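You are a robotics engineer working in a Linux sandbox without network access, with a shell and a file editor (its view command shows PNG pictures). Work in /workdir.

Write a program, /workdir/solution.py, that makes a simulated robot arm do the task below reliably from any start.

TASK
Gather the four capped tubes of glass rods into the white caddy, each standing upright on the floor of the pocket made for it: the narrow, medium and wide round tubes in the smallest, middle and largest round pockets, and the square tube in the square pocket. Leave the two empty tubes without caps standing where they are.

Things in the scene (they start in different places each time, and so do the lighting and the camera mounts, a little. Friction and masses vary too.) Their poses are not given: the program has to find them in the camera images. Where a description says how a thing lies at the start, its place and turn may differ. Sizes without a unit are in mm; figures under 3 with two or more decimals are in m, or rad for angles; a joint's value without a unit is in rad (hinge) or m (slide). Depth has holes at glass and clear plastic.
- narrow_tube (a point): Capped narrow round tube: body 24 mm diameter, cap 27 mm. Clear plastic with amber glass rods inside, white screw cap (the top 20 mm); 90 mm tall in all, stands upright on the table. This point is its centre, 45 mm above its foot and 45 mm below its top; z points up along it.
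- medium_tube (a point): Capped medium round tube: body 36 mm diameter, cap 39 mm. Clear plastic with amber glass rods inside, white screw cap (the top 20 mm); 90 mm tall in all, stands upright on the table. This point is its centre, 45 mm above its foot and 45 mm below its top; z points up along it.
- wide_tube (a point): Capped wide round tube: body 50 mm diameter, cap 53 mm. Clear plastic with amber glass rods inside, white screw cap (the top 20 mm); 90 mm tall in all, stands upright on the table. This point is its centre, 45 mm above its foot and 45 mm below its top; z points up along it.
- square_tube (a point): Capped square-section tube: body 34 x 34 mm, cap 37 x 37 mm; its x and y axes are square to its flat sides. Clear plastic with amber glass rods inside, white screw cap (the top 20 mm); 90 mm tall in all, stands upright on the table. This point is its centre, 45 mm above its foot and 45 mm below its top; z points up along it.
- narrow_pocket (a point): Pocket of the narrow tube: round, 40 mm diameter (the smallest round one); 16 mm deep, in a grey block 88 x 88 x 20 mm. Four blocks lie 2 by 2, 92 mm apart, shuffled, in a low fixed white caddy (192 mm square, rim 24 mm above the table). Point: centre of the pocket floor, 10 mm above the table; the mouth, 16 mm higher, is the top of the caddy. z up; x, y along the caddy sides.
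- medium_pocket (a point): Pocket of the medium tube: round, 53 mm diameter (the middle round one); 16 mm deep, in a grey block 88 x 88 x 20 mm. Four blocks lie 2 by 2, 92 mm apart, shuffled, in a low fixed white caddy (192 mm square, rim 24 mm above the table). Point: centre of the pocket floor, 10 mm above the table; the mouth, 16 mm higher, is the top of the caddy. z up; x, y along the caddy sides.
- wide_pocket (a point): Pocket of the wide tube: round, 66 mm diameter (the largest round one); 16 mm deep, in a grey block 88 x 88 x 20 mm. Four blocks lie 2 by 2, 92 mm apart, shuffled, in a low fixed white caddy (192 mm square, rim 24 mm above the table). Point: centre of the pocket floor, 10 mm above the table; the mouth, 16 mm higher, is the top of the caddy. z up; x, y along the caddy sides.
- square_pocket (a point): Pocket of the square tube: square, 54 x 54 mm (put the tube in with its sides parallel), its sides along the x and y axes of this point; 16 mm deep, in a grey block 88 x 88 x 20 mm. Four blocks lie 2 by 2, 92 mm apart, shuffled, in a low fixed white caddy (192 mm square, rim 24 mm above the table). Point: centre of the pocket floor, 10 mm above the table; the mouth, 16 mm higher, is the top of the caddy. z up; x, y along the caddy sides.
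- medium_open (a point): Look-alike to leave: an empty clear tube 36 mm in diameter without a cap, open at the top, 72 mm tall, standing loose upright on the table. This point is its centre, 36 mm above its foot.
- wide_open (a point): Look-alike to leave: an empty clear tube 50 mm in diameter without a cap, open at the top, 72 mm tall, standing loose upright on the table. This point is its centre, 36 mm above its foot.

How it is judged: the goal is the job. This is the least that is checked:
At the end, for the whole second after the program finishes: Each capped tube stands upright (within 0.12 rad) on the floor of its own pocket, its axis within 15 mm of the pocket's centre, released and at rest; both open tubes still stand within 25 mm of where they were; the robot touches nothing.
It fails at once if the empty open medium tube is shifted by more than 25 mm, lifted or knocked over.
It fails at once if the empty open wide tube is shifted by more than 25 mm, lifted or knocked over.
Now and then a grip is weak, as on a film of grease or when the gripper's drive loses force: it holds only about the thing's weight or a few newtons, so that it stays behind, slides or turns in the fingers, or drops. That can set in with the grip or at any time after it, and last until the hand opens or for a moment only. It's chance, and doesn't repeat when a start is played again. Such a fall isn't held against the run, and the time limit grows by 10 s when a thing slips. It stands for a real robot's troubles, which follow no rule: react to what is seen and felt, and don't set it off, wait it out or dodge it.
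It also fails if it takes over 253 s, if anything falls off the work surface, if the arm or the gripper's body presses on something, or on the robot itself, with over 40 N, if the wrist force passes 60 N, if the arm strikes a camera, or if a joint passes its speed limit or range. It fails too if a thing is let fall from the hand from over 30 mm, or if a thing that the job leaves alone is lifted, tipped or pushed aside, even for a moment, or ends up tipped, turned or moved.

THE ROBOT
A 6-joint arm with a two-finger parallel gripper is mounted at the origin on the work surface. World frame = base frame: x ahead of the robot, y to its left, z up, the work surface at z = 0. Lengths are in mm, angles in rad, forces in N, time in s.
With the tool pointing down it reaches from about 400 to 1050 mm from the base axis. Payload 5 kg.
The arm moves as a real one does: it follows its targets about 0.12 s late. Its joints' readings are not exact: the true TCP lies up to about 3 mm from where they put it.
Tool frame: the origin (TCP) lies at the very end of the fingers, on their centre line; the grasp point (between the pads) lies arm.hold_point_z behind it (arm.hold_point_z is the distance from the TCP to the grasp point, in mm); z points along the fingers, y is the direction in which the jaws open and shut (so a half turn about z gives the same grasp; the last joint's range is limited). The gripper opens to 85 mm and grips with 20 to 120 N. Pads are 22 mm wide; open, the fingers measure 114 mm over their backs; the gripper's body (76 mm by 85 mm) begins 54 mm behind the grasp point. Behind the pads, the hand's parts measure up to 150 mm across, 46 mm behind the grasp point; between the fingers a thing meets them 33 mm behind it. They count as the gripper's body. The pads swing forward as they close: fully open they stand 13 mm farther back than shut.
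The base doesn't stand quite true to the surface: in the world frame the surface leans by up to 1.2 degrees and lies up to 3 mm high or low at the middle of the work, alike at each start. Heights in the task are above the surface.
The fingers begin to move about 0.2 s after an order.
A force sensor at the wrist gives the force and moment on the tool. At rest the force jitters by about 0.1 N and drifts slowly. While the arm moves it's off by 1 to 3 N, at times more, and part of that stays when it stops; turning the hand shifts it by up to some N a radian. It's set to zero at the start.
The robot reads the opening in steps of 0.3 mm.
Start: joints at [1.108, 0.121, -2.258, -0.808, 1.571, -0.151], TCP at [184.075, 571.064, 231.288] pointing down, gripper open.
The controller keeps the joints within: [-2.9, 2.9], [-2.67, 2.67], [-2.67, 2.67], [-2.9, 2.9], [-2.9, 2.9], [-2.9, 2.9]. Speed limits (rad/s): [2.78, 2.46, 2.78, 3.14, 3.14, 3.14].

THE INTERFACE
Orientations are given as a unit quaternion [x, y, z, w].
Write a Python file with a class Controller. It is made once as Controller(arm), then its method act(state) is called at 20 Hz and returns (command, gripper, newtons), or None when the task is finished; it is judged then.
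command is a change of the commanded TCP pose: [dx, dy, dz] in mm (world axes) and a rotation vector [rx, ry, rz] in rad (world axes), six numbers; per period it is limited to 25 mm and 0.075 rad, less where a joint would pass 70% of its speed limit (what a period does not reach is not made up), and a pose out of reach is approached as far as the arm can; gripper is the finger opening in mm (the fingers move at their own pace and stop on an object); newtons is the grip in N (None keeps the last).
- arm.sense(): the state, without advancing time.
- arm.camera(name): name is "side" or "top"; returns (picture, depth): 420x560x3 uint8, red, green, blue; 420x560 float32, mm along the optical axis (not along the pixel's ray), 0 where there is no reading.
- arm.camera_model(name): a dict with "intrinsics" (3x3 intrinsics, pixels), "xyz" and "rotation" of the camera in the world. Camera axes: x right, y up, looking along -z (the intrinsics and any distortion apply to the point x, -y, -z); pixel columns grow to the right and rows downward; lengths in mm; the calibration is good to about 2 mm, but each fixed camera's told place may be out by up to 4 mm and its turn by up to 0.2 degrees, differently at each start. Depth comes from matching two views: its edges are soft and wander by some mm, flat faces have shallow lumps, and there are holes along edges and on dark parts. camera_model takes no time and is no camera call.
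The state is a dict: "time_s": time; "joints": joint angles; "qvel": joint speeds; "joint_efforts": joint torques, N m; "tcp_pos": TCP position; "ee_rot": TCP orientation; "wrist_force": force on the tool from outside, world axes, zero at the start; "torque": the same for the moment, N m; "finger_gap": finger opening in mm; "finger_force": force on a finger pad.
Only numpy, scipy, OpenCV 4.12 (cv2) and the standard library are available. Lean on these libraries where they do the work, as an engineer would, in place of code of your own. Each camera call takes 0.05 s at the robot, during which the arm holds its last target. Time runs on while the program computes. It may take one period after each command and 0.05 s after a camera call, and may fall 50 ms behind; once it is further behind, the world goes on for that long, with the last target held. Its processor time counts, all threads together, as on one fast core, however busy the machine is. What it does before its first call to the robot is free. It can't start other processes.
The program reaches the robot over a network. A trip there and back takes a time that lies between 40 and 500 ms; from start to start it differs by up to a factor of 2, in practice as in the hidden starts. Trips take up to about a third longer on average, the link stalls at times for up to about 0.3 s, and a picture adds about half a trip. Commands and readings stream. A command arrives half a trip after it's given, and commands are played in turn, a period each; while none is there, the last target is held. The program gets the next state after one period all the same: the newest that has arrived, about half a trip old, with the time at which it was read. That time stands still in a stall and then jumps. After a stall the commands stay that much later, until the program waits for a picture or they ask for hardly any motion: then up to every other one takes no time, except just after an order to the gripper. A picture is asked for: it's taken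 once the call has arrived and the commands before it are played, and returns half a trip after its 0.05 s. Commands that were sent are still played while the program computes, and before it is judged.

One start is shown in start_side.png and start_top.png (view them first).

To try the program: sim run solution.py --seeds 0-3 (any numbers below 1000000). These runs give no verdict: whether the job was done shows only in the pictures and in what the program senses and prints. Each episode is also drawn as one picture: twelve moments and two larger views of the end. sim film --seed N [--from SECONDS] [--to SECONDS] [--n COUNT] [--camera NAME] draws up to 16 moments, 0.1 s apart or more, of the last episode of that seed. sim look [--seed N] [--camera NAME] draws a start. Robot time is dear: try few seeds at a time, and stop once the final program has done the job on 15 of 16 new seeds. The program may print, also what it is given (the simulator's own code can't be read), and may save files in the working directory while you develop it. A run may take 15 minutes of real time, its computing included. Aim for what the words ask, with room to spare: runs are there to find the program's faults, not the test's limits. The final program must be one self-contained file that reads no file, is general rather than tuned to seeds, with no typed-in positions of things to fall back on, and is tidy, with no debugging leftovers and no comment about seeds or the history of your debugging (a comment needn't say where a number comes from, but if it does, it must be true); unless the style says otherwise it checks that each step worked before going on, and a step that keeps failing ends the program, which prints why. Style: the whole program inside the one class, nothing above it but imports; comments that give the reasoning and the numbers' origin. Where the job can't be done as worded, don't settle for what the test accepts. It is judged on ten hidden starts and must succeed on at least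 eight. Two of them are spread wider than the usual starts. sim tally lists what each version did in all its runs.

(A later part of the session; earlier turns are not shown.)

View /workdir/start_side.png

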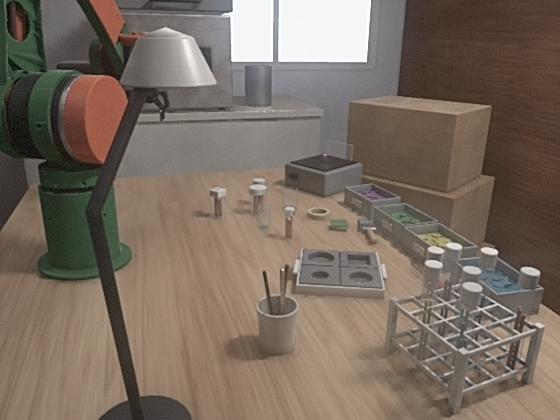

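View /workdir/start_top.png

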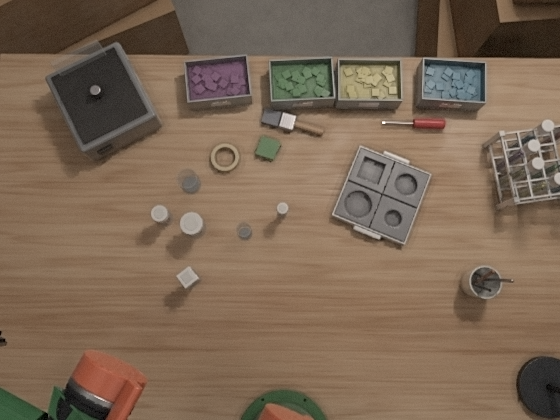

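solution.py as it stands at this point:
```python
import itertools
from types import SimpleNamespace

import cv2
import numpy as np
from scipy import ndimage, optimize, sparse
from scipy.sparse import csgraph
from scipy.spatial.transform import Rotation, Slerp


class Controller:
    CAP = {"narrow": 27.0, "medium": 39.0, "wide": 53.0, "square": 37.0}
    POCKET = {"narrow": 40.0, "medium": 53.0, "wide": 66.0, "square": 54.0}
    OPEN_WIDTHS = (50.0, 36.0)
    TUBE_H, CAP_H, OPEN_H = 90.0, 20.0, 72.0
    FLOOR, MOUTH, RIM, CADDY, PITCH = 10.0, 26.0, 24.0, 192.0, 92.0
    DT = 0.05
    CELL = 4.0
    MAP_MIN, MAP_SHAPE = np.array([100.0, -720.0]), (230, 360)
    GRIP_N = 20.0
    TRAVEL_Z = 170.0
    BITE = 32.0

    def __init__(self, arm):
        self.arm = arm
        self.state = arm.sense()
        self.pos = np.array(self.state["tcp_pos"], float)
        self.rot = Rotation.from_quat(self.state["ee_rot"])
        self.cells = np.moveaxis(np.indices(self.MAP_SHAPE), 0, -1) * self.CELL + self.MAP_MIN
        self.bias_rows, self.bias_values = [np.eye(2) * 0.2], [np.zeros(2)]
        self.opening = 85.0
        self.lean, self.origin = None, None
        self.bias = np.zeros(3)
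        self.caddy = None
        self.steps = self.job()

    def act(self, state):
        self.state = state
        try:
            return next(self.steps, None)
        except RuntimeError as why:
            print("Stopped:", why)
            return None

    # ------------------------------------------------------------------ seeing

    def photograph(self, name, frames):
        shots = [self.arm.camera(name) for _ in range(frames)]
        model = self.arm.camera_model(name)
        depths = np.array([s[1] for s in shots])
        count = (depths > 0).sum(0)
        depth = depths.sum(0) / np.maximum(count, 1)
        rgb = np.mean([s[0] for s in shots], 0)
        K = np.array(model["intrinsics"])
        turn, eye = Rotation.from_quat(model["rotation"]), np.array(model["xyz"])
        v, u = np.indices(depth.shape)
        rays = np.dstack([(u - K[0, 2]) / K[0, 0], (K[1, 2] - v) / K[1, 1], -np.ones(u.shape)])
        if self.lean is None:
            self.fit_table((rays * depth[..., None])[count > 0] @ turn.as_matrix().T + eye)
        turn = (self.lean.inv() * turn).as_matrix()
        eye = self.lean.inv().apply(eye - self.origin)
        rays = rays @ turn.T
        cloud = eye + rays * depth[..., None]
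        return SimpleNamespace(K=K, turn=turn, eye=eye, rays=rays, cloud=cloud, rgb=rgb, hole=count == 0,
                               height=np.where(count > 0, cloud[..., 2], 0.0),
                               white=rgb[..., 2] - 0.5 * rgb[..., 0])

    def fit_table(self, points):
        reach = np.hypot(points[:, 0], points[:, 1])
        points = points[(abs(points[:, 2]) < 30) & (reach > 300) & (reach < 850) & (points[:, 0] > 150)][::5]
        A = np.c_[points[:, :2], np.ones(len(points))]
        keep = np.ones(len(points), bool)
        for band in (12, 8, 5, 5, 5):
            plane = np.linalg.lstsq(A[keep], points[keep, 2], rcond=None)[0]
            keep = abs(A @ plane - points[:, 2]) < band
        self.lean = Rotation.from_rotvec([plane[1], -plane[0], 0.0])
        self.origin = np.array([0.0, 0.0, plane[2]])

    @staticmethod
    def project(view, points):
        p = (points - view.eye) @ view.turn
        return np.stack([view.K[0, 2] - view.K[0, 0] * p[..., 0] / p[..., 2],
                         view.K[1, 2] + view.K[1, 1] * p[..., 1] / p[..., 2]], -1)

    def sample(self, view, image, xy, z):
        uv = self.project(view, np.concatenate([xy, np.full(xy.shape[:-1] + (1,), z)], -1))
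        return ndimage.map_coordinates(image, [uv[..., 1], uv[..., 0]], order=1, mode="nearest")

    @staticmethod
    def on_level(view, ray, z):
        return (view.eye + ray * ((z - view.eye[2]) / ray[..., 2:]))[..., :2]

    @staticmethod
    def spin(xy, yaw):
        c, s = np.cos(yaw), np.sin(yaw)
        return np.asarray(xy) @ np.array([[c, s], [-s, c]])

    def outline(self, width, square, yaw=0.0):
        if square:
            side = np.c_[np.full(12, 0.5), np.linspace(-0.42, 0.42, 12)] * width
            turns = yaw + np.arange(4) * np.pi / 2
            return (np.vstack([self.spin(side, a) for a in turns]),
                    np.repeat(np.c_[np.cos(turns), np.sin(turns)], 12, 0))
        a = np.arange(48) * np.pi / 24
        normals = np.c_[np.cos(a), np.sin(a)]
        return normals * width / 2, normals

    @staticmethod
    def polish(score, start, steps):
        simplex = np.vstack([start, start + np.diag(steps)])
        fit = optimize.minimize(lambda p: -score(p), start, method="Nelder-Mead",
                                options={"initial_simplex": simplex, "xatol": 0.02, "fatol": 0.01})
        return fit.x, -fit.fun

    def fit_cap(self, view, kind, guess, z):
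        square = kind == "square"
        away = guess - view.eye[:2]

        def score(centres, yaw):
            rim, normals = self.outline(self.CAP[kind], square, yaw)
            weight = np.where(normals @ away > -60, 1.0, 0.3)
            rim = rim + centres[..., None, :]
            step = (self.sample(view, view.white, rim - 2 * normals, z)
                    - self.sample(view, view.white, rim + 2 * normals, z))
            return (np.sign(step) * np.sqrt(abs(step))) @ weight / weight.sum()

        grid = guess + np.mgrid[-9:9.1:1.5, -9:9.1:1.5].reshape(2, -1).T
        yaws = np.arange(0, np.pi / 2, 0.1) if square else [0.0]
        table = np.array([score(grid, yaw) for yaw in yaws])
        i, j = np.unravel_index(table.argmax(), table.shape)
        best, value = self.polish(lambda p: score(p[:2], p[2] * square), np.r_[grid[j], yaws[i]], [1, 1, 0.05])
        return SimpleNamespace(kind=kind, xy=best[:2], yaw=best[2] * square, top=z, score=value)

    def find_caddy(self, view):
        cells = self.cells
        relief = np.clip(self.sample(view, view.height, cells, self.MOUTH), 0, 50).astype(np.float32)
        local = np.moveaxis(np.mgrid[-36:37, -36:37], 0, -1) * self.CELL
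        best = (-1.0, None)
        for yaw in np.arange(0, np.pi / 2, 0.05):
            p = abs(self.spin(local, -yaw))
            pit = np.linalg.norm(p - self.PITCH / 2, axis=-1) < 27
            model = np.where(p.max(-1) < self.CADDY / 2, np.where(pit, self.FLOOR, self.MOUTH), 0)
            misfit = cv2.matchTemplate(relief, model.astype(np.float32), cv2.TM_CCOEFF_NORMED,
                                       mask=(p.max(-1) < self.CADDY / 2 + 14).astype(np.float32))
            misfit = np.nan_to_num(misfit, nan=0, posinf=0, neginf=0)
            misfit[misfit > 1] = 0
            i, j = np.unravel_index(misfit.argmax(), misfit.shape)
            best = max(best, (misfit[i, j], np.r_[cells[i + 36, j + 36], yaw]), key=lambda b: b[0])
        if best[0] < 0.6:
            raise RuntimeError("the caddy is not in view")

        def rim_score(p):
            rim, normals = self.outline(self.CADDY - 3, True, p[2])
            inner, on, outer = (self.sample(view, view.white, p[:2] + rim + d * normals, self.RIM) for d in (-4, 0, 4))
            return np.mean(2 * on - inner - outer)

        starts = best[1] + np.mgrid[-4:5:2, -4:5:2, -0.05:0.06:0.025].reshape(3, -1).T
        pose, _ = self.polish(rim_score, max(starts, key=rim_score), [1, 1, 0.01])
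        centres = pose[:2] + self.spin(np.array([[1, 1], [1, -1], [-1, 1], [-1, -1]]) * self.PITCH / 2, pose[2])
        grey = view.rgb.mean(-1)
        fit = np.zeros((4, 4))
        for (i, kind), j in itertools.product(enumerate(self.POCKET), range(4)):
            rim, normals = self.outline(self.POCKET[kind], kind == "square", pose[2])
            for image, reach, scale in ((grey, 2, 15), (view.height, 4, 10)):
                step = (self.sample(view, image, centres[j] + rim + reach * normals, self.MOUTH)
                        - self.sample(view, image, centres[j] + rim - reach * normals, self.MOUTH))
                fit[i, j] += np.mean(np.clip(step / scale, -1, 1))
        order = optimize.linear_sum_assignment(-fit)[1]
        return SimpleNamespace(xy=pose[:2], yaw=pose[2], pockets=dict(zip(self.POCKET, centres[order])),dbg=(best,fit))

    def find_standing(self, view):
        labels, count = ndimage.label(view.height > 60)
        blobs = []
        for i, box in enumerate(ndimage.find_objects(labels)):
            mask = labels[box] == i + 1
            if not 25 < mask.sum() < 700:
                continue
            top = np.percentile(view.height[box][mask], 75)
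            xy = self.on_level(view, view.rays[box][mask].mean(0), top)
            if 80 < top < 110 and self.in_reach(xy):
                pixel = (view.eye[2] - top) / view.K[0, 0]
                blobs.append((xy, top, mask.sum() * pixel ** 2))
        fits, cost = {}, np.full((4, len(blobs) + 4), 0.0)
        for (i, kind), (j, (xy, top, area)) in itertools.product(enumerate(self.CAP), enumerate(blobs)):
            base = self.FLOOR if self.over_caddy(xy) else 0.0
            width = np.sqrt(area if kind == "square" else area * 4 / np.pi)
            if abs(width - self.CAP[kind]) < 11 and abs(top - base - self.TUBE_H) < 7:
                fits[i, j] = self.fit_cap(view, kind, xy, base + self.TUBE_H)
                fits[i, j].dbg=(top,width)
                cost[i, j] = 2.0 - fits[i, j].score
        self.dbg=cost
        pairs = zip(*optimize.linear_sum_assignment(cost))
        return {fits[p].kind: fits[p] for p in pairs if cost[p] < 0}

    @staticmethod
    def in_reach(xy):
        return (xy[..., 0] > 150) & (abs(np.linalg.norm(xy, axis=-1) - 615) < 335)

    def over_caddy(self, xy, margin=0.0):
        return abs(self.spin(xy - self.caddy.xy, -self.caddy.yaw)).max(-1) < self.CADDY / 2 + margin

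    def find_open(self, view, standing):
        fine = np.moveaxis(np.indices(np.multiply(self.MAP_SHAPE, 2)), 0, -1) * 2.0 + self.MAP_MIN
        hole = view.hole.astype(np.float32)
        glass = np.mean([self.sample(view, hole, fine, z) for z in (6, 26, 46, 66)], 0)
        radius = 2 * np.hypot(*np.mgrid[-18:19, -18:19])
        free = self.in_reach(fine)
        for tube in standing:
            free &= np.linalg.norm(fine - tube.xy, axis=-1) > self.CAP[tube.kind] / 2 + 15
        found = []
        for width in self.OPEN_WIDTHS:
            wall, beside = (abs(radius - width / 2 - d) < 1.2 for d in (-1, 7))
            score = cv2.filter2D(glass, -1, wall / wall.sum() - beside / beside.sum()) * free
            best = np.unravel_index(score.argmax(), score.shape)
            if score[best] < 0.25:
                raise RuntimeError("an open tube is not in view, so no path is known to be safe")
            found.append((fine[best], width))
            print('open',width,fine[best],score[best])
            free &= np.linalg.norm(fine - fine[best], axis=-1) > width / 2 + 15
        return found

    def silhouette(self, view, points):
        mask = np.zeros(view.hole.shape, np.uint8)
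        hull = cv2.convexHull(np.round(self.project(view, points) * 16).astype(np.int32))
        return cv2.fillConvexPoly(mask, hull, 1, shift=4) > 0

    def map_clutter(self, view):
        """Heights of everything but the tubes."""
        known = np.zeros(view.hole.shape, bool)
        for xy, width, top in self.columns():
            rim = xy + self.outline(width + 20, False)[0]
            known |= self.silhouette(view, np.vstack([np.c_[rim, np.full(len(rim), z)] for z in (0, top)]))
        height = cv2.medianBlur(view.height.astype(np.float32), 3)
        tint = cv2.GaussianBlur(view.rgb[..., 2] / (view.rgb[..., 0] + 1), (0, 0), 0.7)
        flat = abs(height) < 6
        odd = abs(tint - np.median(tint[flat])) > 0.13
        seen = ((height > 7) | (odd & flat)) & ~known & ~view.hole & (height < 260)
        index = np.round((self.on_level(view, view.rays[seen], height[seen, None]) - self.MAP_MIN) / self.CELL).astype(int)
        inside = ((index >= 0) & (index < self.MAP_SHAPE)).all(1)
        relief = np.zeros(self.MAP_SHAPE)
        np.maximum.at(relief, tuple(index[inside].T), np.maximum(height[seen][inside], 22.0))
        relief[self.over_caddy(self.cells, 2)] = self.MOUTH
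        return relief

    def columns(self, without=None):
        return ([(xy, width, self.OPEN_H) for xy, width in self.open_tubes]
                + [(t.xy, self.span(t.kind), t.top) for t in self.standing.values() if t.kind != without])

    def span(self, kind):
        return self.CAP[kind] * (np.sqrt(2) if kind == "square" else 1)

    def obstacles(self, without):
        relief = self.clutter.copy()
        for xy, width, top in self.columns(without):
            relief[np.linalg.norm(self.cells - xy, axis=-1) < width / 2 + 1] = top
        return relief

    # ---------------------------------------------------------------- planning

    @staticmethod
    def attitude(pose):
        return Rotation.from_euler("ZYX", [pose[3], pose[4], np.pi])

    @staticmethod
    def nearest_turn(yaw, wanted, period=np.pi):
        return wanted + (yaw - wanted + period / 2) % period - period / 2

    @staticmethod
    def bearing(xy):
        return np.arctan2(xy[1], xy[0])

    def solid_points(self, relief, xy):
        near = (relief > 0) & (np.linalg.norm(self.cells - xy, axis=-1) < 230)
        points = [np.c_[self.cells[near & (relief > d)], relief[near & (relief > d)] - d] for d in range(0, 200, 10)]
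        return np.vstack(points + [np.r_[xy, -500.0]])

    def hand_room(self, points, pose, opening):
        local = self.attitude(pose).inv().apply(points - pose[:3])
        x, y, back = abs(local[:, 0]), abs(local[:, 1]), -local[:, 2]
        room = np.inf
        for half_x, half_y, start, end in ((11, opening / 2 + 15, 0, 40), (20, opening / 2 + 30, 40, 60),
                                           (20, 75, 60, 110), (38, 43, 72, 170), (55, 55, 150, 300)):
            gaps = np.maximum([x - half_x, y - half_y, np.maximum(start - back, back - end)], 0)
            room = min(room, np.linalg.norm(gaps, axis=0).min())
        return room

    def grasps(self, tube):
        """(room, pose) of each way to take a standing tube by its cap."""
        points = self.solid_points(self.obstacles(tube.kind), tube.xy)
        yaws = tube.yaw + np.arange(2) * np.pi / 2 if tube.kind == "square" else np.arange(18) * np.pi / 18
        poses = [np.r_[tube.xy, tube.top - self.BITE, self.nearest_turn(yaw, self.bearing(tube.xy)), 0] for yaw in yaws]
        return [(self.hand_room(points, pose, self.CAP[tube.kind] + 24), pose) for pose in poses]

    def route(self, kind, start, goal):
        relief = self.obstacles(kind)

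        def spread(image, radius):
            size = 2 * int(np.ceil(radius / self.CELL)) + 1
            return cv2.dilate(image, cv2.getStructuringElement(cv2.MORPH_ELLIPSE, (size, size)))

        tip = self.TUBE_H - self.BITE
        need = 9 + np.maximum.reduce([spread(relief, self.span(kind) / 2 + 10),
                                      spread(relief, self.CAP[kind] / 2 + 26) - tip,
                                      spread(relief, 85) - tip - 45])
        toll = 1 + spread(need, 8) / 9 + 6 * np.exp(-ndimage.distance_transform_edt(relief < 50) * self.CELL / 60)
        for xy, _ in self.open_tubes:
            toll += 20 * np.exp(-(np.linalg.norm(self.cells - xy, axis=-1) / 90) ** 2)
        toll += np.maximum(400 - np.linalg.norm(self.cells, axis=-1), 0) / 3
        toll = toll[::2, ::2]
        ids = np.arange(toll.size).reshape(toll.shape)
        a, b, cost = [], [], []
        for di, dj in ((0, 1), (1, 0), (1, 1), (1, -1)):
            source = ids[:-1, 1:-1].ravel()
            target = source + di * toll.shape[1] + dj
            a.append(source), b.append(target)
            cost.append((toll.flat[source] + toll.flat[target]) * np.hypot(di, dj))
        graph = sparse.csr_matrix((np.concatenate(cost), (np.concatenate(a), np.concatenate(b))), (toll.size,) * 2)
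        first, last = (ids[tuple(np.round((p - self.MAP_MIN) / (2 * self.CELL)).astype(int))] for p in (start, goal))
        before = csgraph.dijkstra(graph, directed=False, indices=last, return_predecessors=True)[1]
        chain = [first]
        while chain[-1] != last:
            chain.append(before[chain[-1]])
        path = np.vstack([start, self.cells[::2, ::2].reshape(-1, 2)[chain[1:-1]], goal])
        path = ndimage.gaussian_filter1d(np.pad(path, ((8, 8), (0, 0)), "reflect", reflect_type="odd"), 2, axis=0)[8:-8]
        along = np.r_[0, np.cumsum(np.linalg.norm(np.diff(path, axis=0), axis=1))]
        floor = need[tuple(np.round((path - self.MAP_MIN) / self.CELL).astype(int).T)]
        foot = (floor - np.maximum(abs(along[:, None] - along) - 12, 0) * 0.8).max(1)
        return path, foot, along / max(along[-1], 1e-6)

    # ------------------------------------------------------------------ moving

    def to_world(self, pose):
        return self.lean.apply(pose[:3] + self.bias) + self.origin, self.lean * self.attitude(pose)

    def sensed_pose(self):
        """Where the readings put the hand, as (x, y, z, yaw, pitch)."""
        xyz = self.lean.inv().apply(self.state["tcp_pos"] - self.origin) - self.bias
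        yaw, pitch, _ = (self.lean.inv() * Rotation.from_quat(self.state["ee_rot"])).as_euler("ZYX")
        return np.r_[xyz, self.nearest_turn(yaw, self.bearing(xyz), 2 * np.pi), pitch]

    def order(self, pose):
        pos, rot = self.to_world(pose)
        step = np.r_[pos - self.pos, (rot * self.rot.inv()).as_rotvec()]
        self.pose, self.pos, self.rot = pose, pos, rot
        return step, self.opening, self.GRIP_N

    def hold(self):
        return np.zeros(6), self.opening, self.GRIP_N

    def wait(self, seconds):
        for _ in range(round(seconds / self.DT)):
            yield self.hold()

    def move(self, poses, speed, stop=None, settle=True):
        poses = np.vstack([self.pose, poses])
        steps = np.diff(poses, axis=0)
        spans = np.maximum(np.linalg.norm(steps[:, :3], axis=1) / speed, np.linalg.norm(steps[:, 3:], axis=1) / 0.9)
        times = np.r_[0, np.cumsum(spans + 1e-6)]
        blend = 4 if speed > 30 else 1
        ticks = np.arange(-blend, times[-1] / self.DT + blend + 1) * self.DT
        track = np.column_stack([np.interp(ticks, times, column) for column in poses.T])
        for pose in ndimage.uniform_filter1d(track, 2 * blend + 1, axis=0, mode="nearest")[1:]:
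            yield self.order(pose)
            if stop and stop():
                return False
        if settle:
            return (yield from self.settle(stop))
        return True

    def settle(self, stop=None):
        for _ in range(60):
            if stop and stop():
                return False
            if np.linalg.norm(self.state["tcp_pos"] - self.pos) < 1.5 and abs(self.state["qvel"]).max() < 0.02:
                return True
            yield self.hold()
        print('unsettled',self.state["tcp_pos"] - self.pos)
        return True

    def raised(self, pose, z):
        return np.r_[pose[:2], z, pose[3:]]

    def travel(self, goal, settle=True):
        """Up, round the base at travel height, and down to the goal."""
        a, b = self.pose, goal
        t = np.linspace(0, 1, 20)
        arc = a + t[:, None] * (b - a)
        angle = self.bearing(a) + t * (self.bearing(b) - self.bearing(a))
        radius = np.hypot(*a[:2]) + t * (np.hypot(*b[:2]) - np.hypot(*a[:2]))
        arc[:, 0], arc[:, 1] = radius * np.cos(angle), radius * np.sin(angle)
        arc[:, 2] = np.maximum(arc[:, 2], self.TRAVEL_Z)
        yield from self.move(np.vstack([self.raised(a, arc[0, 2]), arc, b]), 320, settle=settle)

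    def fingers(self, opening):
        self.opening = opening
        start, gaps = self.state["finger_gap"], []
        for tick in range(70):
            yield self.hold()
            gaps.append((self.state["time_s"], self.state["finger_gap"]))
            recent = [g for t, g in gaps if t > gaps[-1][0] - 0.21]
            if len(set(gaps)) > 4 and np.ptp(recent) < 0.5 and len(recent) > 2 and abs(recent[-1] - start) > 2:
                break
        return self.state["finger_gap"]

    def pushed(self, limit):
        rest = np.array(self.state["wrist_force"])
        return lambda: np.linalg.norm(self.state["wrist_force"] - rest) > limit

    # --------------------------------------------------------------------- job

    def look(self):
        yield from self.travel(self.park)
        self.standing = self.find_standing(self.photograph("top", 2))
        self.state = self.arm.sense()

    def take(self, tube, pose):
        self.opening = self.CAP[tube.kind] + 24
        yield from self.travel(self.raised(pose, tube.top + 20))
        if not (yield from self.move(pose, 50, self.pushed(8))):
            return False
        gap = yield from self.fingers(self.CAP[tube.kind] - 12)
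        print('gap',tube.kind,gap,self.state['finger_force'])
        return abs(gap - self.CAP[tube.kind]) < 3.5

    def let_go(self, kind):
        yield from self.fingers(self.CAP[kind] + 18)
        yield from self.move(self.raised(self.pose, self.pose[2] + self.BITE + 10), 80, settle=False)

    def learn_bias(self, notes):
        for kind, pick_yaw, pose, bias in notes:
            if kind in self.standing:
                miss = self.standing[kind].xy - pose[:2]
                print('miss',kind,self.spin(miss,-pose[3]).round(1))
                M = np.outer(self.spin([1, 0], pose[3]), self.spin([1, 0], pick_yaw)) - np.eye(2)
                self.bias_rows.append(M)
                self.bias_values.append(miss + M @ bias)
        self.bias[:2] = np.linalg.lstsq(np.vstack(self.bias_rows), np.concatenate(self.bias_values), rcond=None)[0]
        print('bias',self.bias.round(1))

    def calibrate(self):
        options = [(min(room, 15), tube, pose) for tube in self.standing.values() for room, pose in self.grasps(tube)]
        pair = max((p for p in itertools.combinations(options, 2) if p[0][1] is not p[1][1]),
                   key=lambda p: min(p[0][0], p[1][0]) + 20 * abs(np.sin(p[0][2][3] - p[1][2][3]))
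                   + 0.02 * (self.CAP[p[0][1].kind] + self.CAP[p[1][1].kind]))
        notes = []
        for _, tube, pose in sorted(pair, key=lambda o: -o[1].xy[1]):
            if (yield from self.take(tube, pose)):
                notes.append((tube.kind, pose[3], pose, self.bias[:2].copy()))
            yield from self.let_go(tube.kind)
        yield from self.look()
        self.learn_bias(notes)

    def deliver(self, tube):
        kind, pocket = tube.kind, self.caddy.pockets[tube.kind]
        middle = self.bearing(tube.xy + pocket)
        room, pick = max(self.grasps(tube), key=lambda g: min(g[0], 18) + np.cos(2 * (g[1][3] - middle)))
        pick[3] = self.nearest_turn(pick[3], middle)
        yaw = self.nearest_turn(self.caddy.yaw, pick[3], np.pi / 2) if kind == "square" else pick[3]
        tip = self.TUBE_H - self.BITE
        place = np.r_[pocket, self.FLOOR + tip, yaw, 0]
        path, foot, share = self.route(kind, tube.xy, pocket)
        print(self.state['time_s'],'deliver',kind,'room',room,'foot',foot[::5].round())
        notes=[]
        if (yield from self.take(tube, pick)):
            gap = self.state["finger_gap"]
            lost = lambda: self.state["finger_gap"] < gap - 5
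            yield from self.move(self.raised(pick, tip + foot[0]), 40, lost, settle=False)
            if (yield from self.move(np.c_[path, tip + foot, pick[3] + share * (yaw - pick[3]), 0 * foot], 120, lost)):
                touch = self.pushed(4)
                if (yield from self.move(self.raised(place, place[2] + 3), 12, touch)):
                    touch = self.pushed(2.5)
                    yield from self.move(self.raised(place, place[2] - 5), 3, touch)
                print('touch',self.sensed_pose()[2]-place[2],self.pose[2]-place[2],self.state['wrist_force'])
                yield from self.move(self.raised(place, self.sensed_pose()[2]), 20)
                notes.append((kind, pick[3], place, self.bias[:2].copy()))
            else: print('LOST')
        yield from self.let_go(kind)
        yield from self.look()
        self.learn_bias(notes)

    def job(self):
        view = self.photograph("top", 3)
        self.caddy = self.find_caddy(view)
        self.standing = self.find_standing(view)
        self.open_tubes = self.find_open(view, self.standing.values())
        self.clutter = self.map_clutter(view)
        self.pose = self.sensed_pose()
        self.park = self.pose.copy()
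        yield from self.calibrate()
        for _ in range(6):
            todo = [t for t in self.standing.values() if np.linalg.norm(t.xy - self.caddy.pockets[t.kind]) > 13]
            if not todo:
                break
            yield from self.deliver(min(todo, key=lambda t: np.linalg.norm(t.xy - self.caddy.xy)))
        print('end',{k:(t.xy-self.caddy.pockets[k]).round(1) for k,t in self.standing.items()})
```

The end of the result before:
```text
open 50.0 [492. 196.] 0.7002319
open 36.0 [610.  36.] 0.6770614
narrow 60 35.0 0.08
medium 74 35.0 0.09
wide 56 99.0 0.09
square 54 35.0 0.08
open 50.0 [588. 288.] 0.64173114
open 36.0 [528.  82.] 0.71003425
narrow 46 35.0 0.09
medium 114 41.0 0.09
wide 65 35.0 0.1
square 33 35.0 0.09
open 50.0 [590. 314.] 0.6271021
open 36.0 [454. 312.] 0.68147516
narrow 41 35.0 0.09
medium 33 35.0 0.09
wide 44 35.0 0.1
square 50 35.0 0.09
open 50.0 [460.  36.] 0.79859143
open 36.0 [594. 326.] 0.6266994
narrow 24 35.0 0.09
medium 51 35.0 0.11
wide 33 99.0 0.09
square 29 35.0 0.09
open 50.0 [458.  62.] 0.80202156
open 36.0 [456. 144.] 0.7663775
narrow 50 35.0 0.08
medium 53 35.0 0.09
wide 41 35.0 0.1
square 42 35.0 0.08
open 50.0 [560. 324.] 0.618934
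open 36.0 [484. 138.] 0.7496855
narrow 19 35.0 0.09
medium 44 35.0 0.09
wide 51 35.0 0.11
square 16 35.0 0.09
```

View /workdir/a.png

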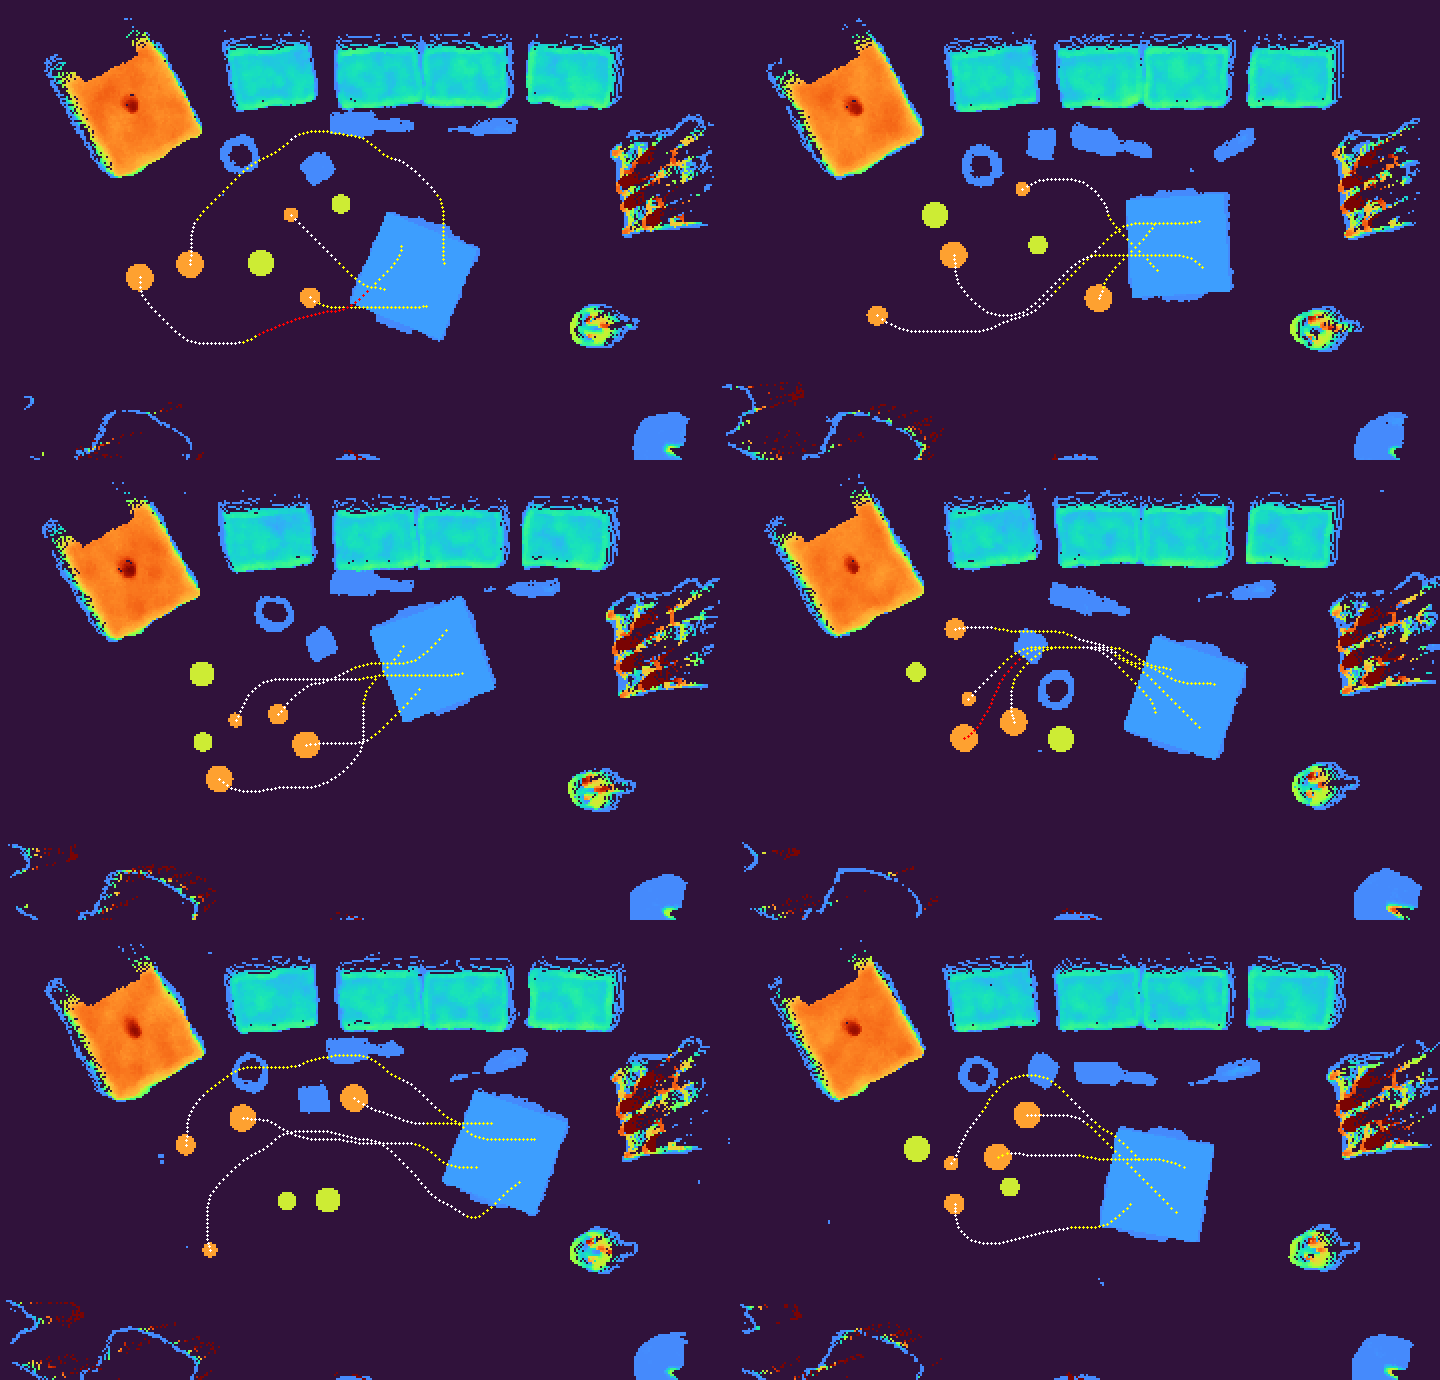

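```bash
cd /workdir; sed -i 's/& ~view.hole & (height < 260)/\& ~view.hole \& ~ndimage.maximum_filter(height > 280, 15)/' solution.py; cat solution.py devtail.py > dev.py; time sim run dev.py --seeds 0-1; ls pics
```

```text
seed 0: ran (148.5 s, 3.34 s of it while the program computed)
  peaks (forces smoothed over 0.04 s; joint_speed as a share of its limit): {'wrist_N': 5.28, 'joint_speed': 0.34}
  printed:
    /workdir/data/r1799218659_2527.pkl
    open 50.0 [492. 196.] 0.69972205
    open 36.0 [610.  36.] 0.67686623
    gap wide 52.281 20.901535749435425
    unsettled [21.34944899  5.55396595  4.6902149 ]
    unsettled [21.42041439  5.57591197  4.85704855]
    gap medium 26.973 0.002014741039602086
    unsettled [21.47914609  5.53149782  4.83574692]
    miss wide [ 0.1 -4.1]
    bias [-4.  0.  0.]
    30.125 deliver medium room 42.8420604156563 foot [ 9. 25. 35. 35. 35. 35. 35.]
    unsettled [25.03285511  6.4642885   5.01583592]
    unsettled [25.21734358  6.52346511  5.2860721 ]
    gap medium 26.973 0.0012790806067641824
    unsettled [25.24051577  6.44551721  5.25310129]
    bias [-4.  0.  0.]
    49.4833 deliver medium room 42.59522302382495 foot [ 9. 19. 35. 35. 35. 35. 35.]
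    unsettled [25.89349644  6.7250008   5.15938871]
    unsettled [25.98527458  6.71408142  5.34263394]
    gap medium 26.973 0.0038250823854468763
    unsettled [25.99380442  6.65104616  5.3189059 ]
    bias [-4.  0.  0.]
    68.8833 deliver medium room 42.4186196935877 foot [ 9. 19. 35. 35. 35. 35. 35.]
    unsettled [26.6812104   6.85354005  5.22649086]
    unsettled [26.71595969  6.93388292  5.38766294]
    gap medium 26.973 0.01872233930043876
    unsettled [26.74055215  6.85347363  5.36915668]
    bias [-4.  0.  0.]
    88.5333 deliver medium room 43.05415640672343 foot [ 9. 12. 35. 35. 35. 35. 35.]
    unsettled [27.36651377  7.02968481  5.30745241]
    unsettled [27.31247925  7.09198679  5.42032998]
    gap medium 26.973 0.026660424191504717
    unsettled [27.3148339   7.02590328  5.40639734]
    bias [-4.  0.  0.]
    108.075 deliver medium room 43.99946197337575 foot [ 9.  9. 35. 35. 35. 35. 35.]
    unsettled [27.59919057  7.12117417  5.24428757]
    unsettled [27.67745248  7.20046004  5.43650776]
    gap medium 26.973 0.030236004386097193
    unsettled [27.70749352  7.13015461  5.4462112 ]
    bias [-4.  0.  0.]
    127.4917 deliver medium room 45.300730983190604 foot [ 9.  9. 35. 35. 35. 35. 35.]
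    unsettled [28.11980098  7.26485613  5.27687479]
    unsettled [28.19076756  7.34166847  5.46986366]
    gap medium 26.973 0.014490166213363409
    unsettled [28.20630378  7.28237115  5.46110932]
    bias [-4.  0.  0.]
    end {'narrow': array([148. , 186.2]), 'medium': array([  3.3, 265.9]), 'wide': array([-58.9, 523.1]), 'square': array([ -1.8, 507.3])}
seed 1: stopped at 144.81 s: the force at the wrist passed 60 N (144.81 s, 1.8 s of it while the program computed)
  peaks (forces smoothed over 0.04 s; joint_speed as a share of its limit): {'wrist_N': 61.93, 'joint_speed': 0.35}
  printed:
    /workdir/data/r1799218659_2526.pkl
    open 50.0 [590. 314.] 0.6271579
    open 36.0 [454. 312.] 0.68119746
    gap medium 38.295 19.968590140342712
    gap wide 52.614000000000004 20.237169563770294
    miss medium [0.1 7.4]
    miss wide [0.1 2.8]
    bias [ 2.7 -7.1  0. ]
    24.7 deliver wide room 27.70264384209098 foot [ 9.  9.  9. 10. 35. 35.]
    gap wide 52.614000000000004 20.48375129699707
    unsettled [ 3.47004069  0.75543108 -0.21143228]
    unsettled [ 3.55474653  0.75070414 -0.09237841]
    touch 1.9438191797950708 1.1249996276774255e-06 [-4.14326347  2.38482415 13.00761837]
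    unsettled [3.75062188 0.65883162 0.06422266]
    unsettled [ 3.5361583   0.73762984 -0.15832536]
    miss wide [2.3 1.3]
    bias [ 2.7 -7.8  0. ]
    56.825 deliver medium room 18.51918771810974 foot [ 9.  9.  9.  9. 27. 35. 35. 35. 35.]
    unsettled [ 3.5292741   0.7414522  -0.18766627]
    unsettled [ 3.52105276  0.75390851 -0.14243445]
    gap medium 38.295 20.04240721464157
    unsettled [ 3.62588966  0.72992464 -0.0802601 ]
    unsettled [ 3.52424352  0.76493243 -0.14823348]
    touch 1.4412706182536965 -0.2999987625003797 [-1.808426    0.01717451  7.09817808]
    unsettled [3.61796922e+00 6.88658780e-01 2.33502849e-03]
    unsettled [ 3.47324959  0.65586569 -0.24061705]
    miss medium [0.9 1.2]
    bias [ 2.4 -8.1  0. ]
    94.9 deliver narrow room 22.804349963435822 foot [ 9.  9.  9.  9.  9.  9.  9.  9.  9.  9.  9. 12. 35. 35.]
    unsettled [ 3.50944649  0.74035014 -0.18585397]
    unsettled [ 3.52329048  0.73910682 -0.15388504]
    gap narrow 26.307000000000002 19.687361419200897
    unsettled [18.45065414  1.54049629 -4.47379522]
    touch 17.69029168771698 14.800005563633405 [-3.09375586  2.44492002 22.26709616]
    unsettled [19.58787072  1.1602738  -4.22276401]
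    unsettled [18.27656882  1.52794465 -4.75051739]
    bias [ 2.4 -8.1  0. ]
    129.0667 deliver square room 50.06734623538136 foot [ 9.  9.  9.  9.  9.  9.  9.  9.  9. 35. 35. 35.]
    unsettled [18.31885811  1.57002268 -4.77562181]
    unsettled [18.22855659  1.56838326 -4.69064805]
    gap square 37.629000000000005 19.509116995413933
seed 0 drawn, picture: /workdir/pics/film_8_0.png
seed 1 drawn, picture: /workdir/pics/film_8_1.png
2 run
film_8_0.png
film_8_1.png

real	3m4.464s
user	0m0.038s
sys	0m0.000s
```

```bash
cd /workdir; cat > l.py <<'E'
import pickle,glob,numpy as np,sys
np.set_printoptions(precision=2,suppress=True,linewidth=170)
for f,a,b in (('data/r1799218659_2527.pkl',200,330),('data/r1799218659_2526.pkl',0,0)):
    L=pickle.load(open(f,'rb'))
    J=np.array([s['joints'] for s in L['st']]);print(J.min(0),J.max(0))
    for i in range(a,b,4):
        s=L['st'][i];print(i,round(s['time_s'],2),s['tcp_pos'],L['cmd'][i][0],np.hypot(*s['tcp_pos'][:2]).round(),s['joints'])
P=np.array([s['tcp_pos'] for s in L['st']]);r=np.hypot(*P[:,:2].T);i=r.argmin();print(r[i],P[i],J[i])
E
python3 l.py; python3 -c "import matplotlib"
```

View /workdir/pics/film_8_1.png

```text
[ 0.02 -0.02 -2.67 -1.59  1.56 -0.96] [ 1.11  0.63 -2.2  -0.75  1.58  0.1 ]
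200 13.07 [443.61 109.82 162.81] [423.11  97.3  109.06] 457.0 [ 0.04  0.02 -2.67 -1.14  1.58 -0.01]
204 13.29 [444.08 102.93 127.06] [423.11  97.3  109.06] 456.0 [ 0.02  0.18 -2.67 -1.27  1.58  0.02]
208 13.47 [440.84 102.8  108.87] [423.11  97.3  109.06] 453.0 [ 0.02  0.25 -2.67 -1.33  1.58  0.02]
212 13.68 [446.   102.77 117.41] [423.11  97.3  109.06] 458.0 [ 0.02  0.24 -2.67 -1.33  1.58  0.02]
216 13.89 [445.54 102.75 116.41] [423.11  97.3  109.06] 457.0 [ 0.02  0.24 -2.67 -1.33  1.58  0.02]
220 14.09 [444.04 102.81 113.52] [423.11  97.3  109.06] 456.0 [ 0.02  0.25 -2.67 -1.33  1.58  0.02]
224 14.28 [444.04 102.84 113.51] [423.11  97.3  109.06] 456.0 [ 0.02  0.25 -2.67 -1.33  1.58  0.02]
228 14.49 [444.4  102.84 113.69] [423.11  97.3  109.06] 456.0 [ 0.02  0.25 -2.67 -1.33  1.58  0.02]
232 14.68 [444.46 102.86 113.75] [423.11  97.3  109.06] 456.0 [ 0.02  0.25 -2.67 -1.33  1.58  0.02]
236 14.88 [444.46 102.86 113.77] [423.11  97.3  109.06] 456.0 [ 0.02  0.25 -2.67 -1.33  1.58  0.02]
240 15.09 [444.45 102.84 113.75] [423.11  97.3  109.06] 456.0 [ 0.02  0.25 -2.67 -1.33  1.58  0.02]
244 15.29 [444.45 102.85 113.75] [423.11  97.3  109.06] 456.0 [ 0.02  0.25 -2.67 -1.33  1.58  0.02]
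248 15.48 [444.45 102.85 113.74] [423.11  97.3  109.06] 456.0 [ 0.02  0.25 -2.67 -1.33  1.58  0.02]
252 15.68 [444.47 102.85 113.76] [423.11  97.3  109.06] 456.0 [ 0.02  0.25 -2.67 -1.33  1.58  0.02]
256 15.88 [444.45 102.84 113.74] [423.11  97.3  109.06] 456.0 [ 0.02  0.25 -2.67 -1.33  1.58  0.02]
260 16.07 [444.46 102.85 113.75] [423.11  97.3  108.23] 456.0 [ 0.02  0.25 -2.67 -1.33  1.58  0.02]
264 16.29 [444.46 102.85 113.75] [423.12  97.35 103.23] 456.0 [ 0.02  0.25 -2.67 -1.33  1.58  0.02]
268 16.48 [444.55 102.83 113.84] [423.13  97.42  94.06] 456.0 [ 0.02  0.25 -2.67 -1.33  1.58  0.02]
272 16.68 [445.32 102.88 112.71] [423.14  97.51  84.06] 457.0 [ 0.02  0.26 -2.67 -1.35  1.58  0.02]
276 16.89 [444.84 102.96 104.77] [423.15  97.59  74.06] 457.0 [ 0.03  0.3  -2.67 -1.38  1.58  0.03]
280 17.09 [444.04 103.    93.6 ] [423.16  97.67  64.45] 456.0 [ 0.03  0.35 -2.67 -1.43  1.58  0.03]
284 17.27 [444.21 103.08  85.17] [423.17  97.72  58.57] 456.0 [ 0.03  0.4  -2.67 -1.48  1.58  0.03]
288 17.48 [444.69 103.19  75.11] [423.17  97.73  57.07] 457.0 [ 0.03  0.45 -2.66 -1.53  1.58  0.03]
292 17.68 [444.06 103.22  65.69] [423.17  97.73  57.07] 456.0 [ 0.03  0.5  -2.66 -1.57  1.58  0.03]
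296 17.89 [444.31 103.26  61.95] [423.17  97.73  57.07] 456.0 [ 0.03  0.52 -2.66 -1.59  1.58  0.03]
300 18.08 [444.74 103.28  62.19] [423.17  97.73  57.07] 457.0 [ 0.03  0.52 -2.65 -1.59  1.58  0.03]
304 18.27 [444.81 103.3   62.26] [423.17  97.73  57.07] 457.0 [ 0.03  0.52 -2.65 -1.59  1.58  0.03]
308 18.49 [444.82 103.31  62.28] [423.17  97.73  57.07] 457.0 [ 0.03  0.52 -2.65 -1.59  1.58  0.03]
312 18.65 [444.82 103.3   62.28] [423.17  97.73  57.07] 457.0 [ 0.03  0.52 -2.65 -1.59  1.58  0.03]
316 18.88 [444.81 103.3   62.23] [423.17  97.73  57.07] 457.0 [ 0.03  0.52 -2.65 -1.59  1.58  0.03]
320 19.07 [444.63 103.3   61.98] [423.17  97.73  57.07] 456.0 [ 0.03  0.52 -2.65 -1.59  1.58  0.03]
324 19.28 [444.59 103.31  61.92] [423.17  97.73  57.07] 456.0 [ 0.03  0.52 -2.65 -1.59  1.58  0.03]
328 19.47 [444.58 103.29  61.91] [423.17  97.73  57.07] 456.0 [ 0.03  0.52 -2.65 -1.59  1.58  0.03]
Traceback (most recent call last):
  File "/workdir/l.py", line 4, in <module>
    L=pickle.load(open(f,'rb'))
                  ~~~~^^^^^^^^
FileNotFoundError: [Errno 2] No such file or directory: 'data/r1799218659_2526.pkl'
Traceback (most recent call last):
  File "<string>", line 1, in <module>
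    import matplotlib
ModuleNotFoundError: No module named 'matplotlib'
```

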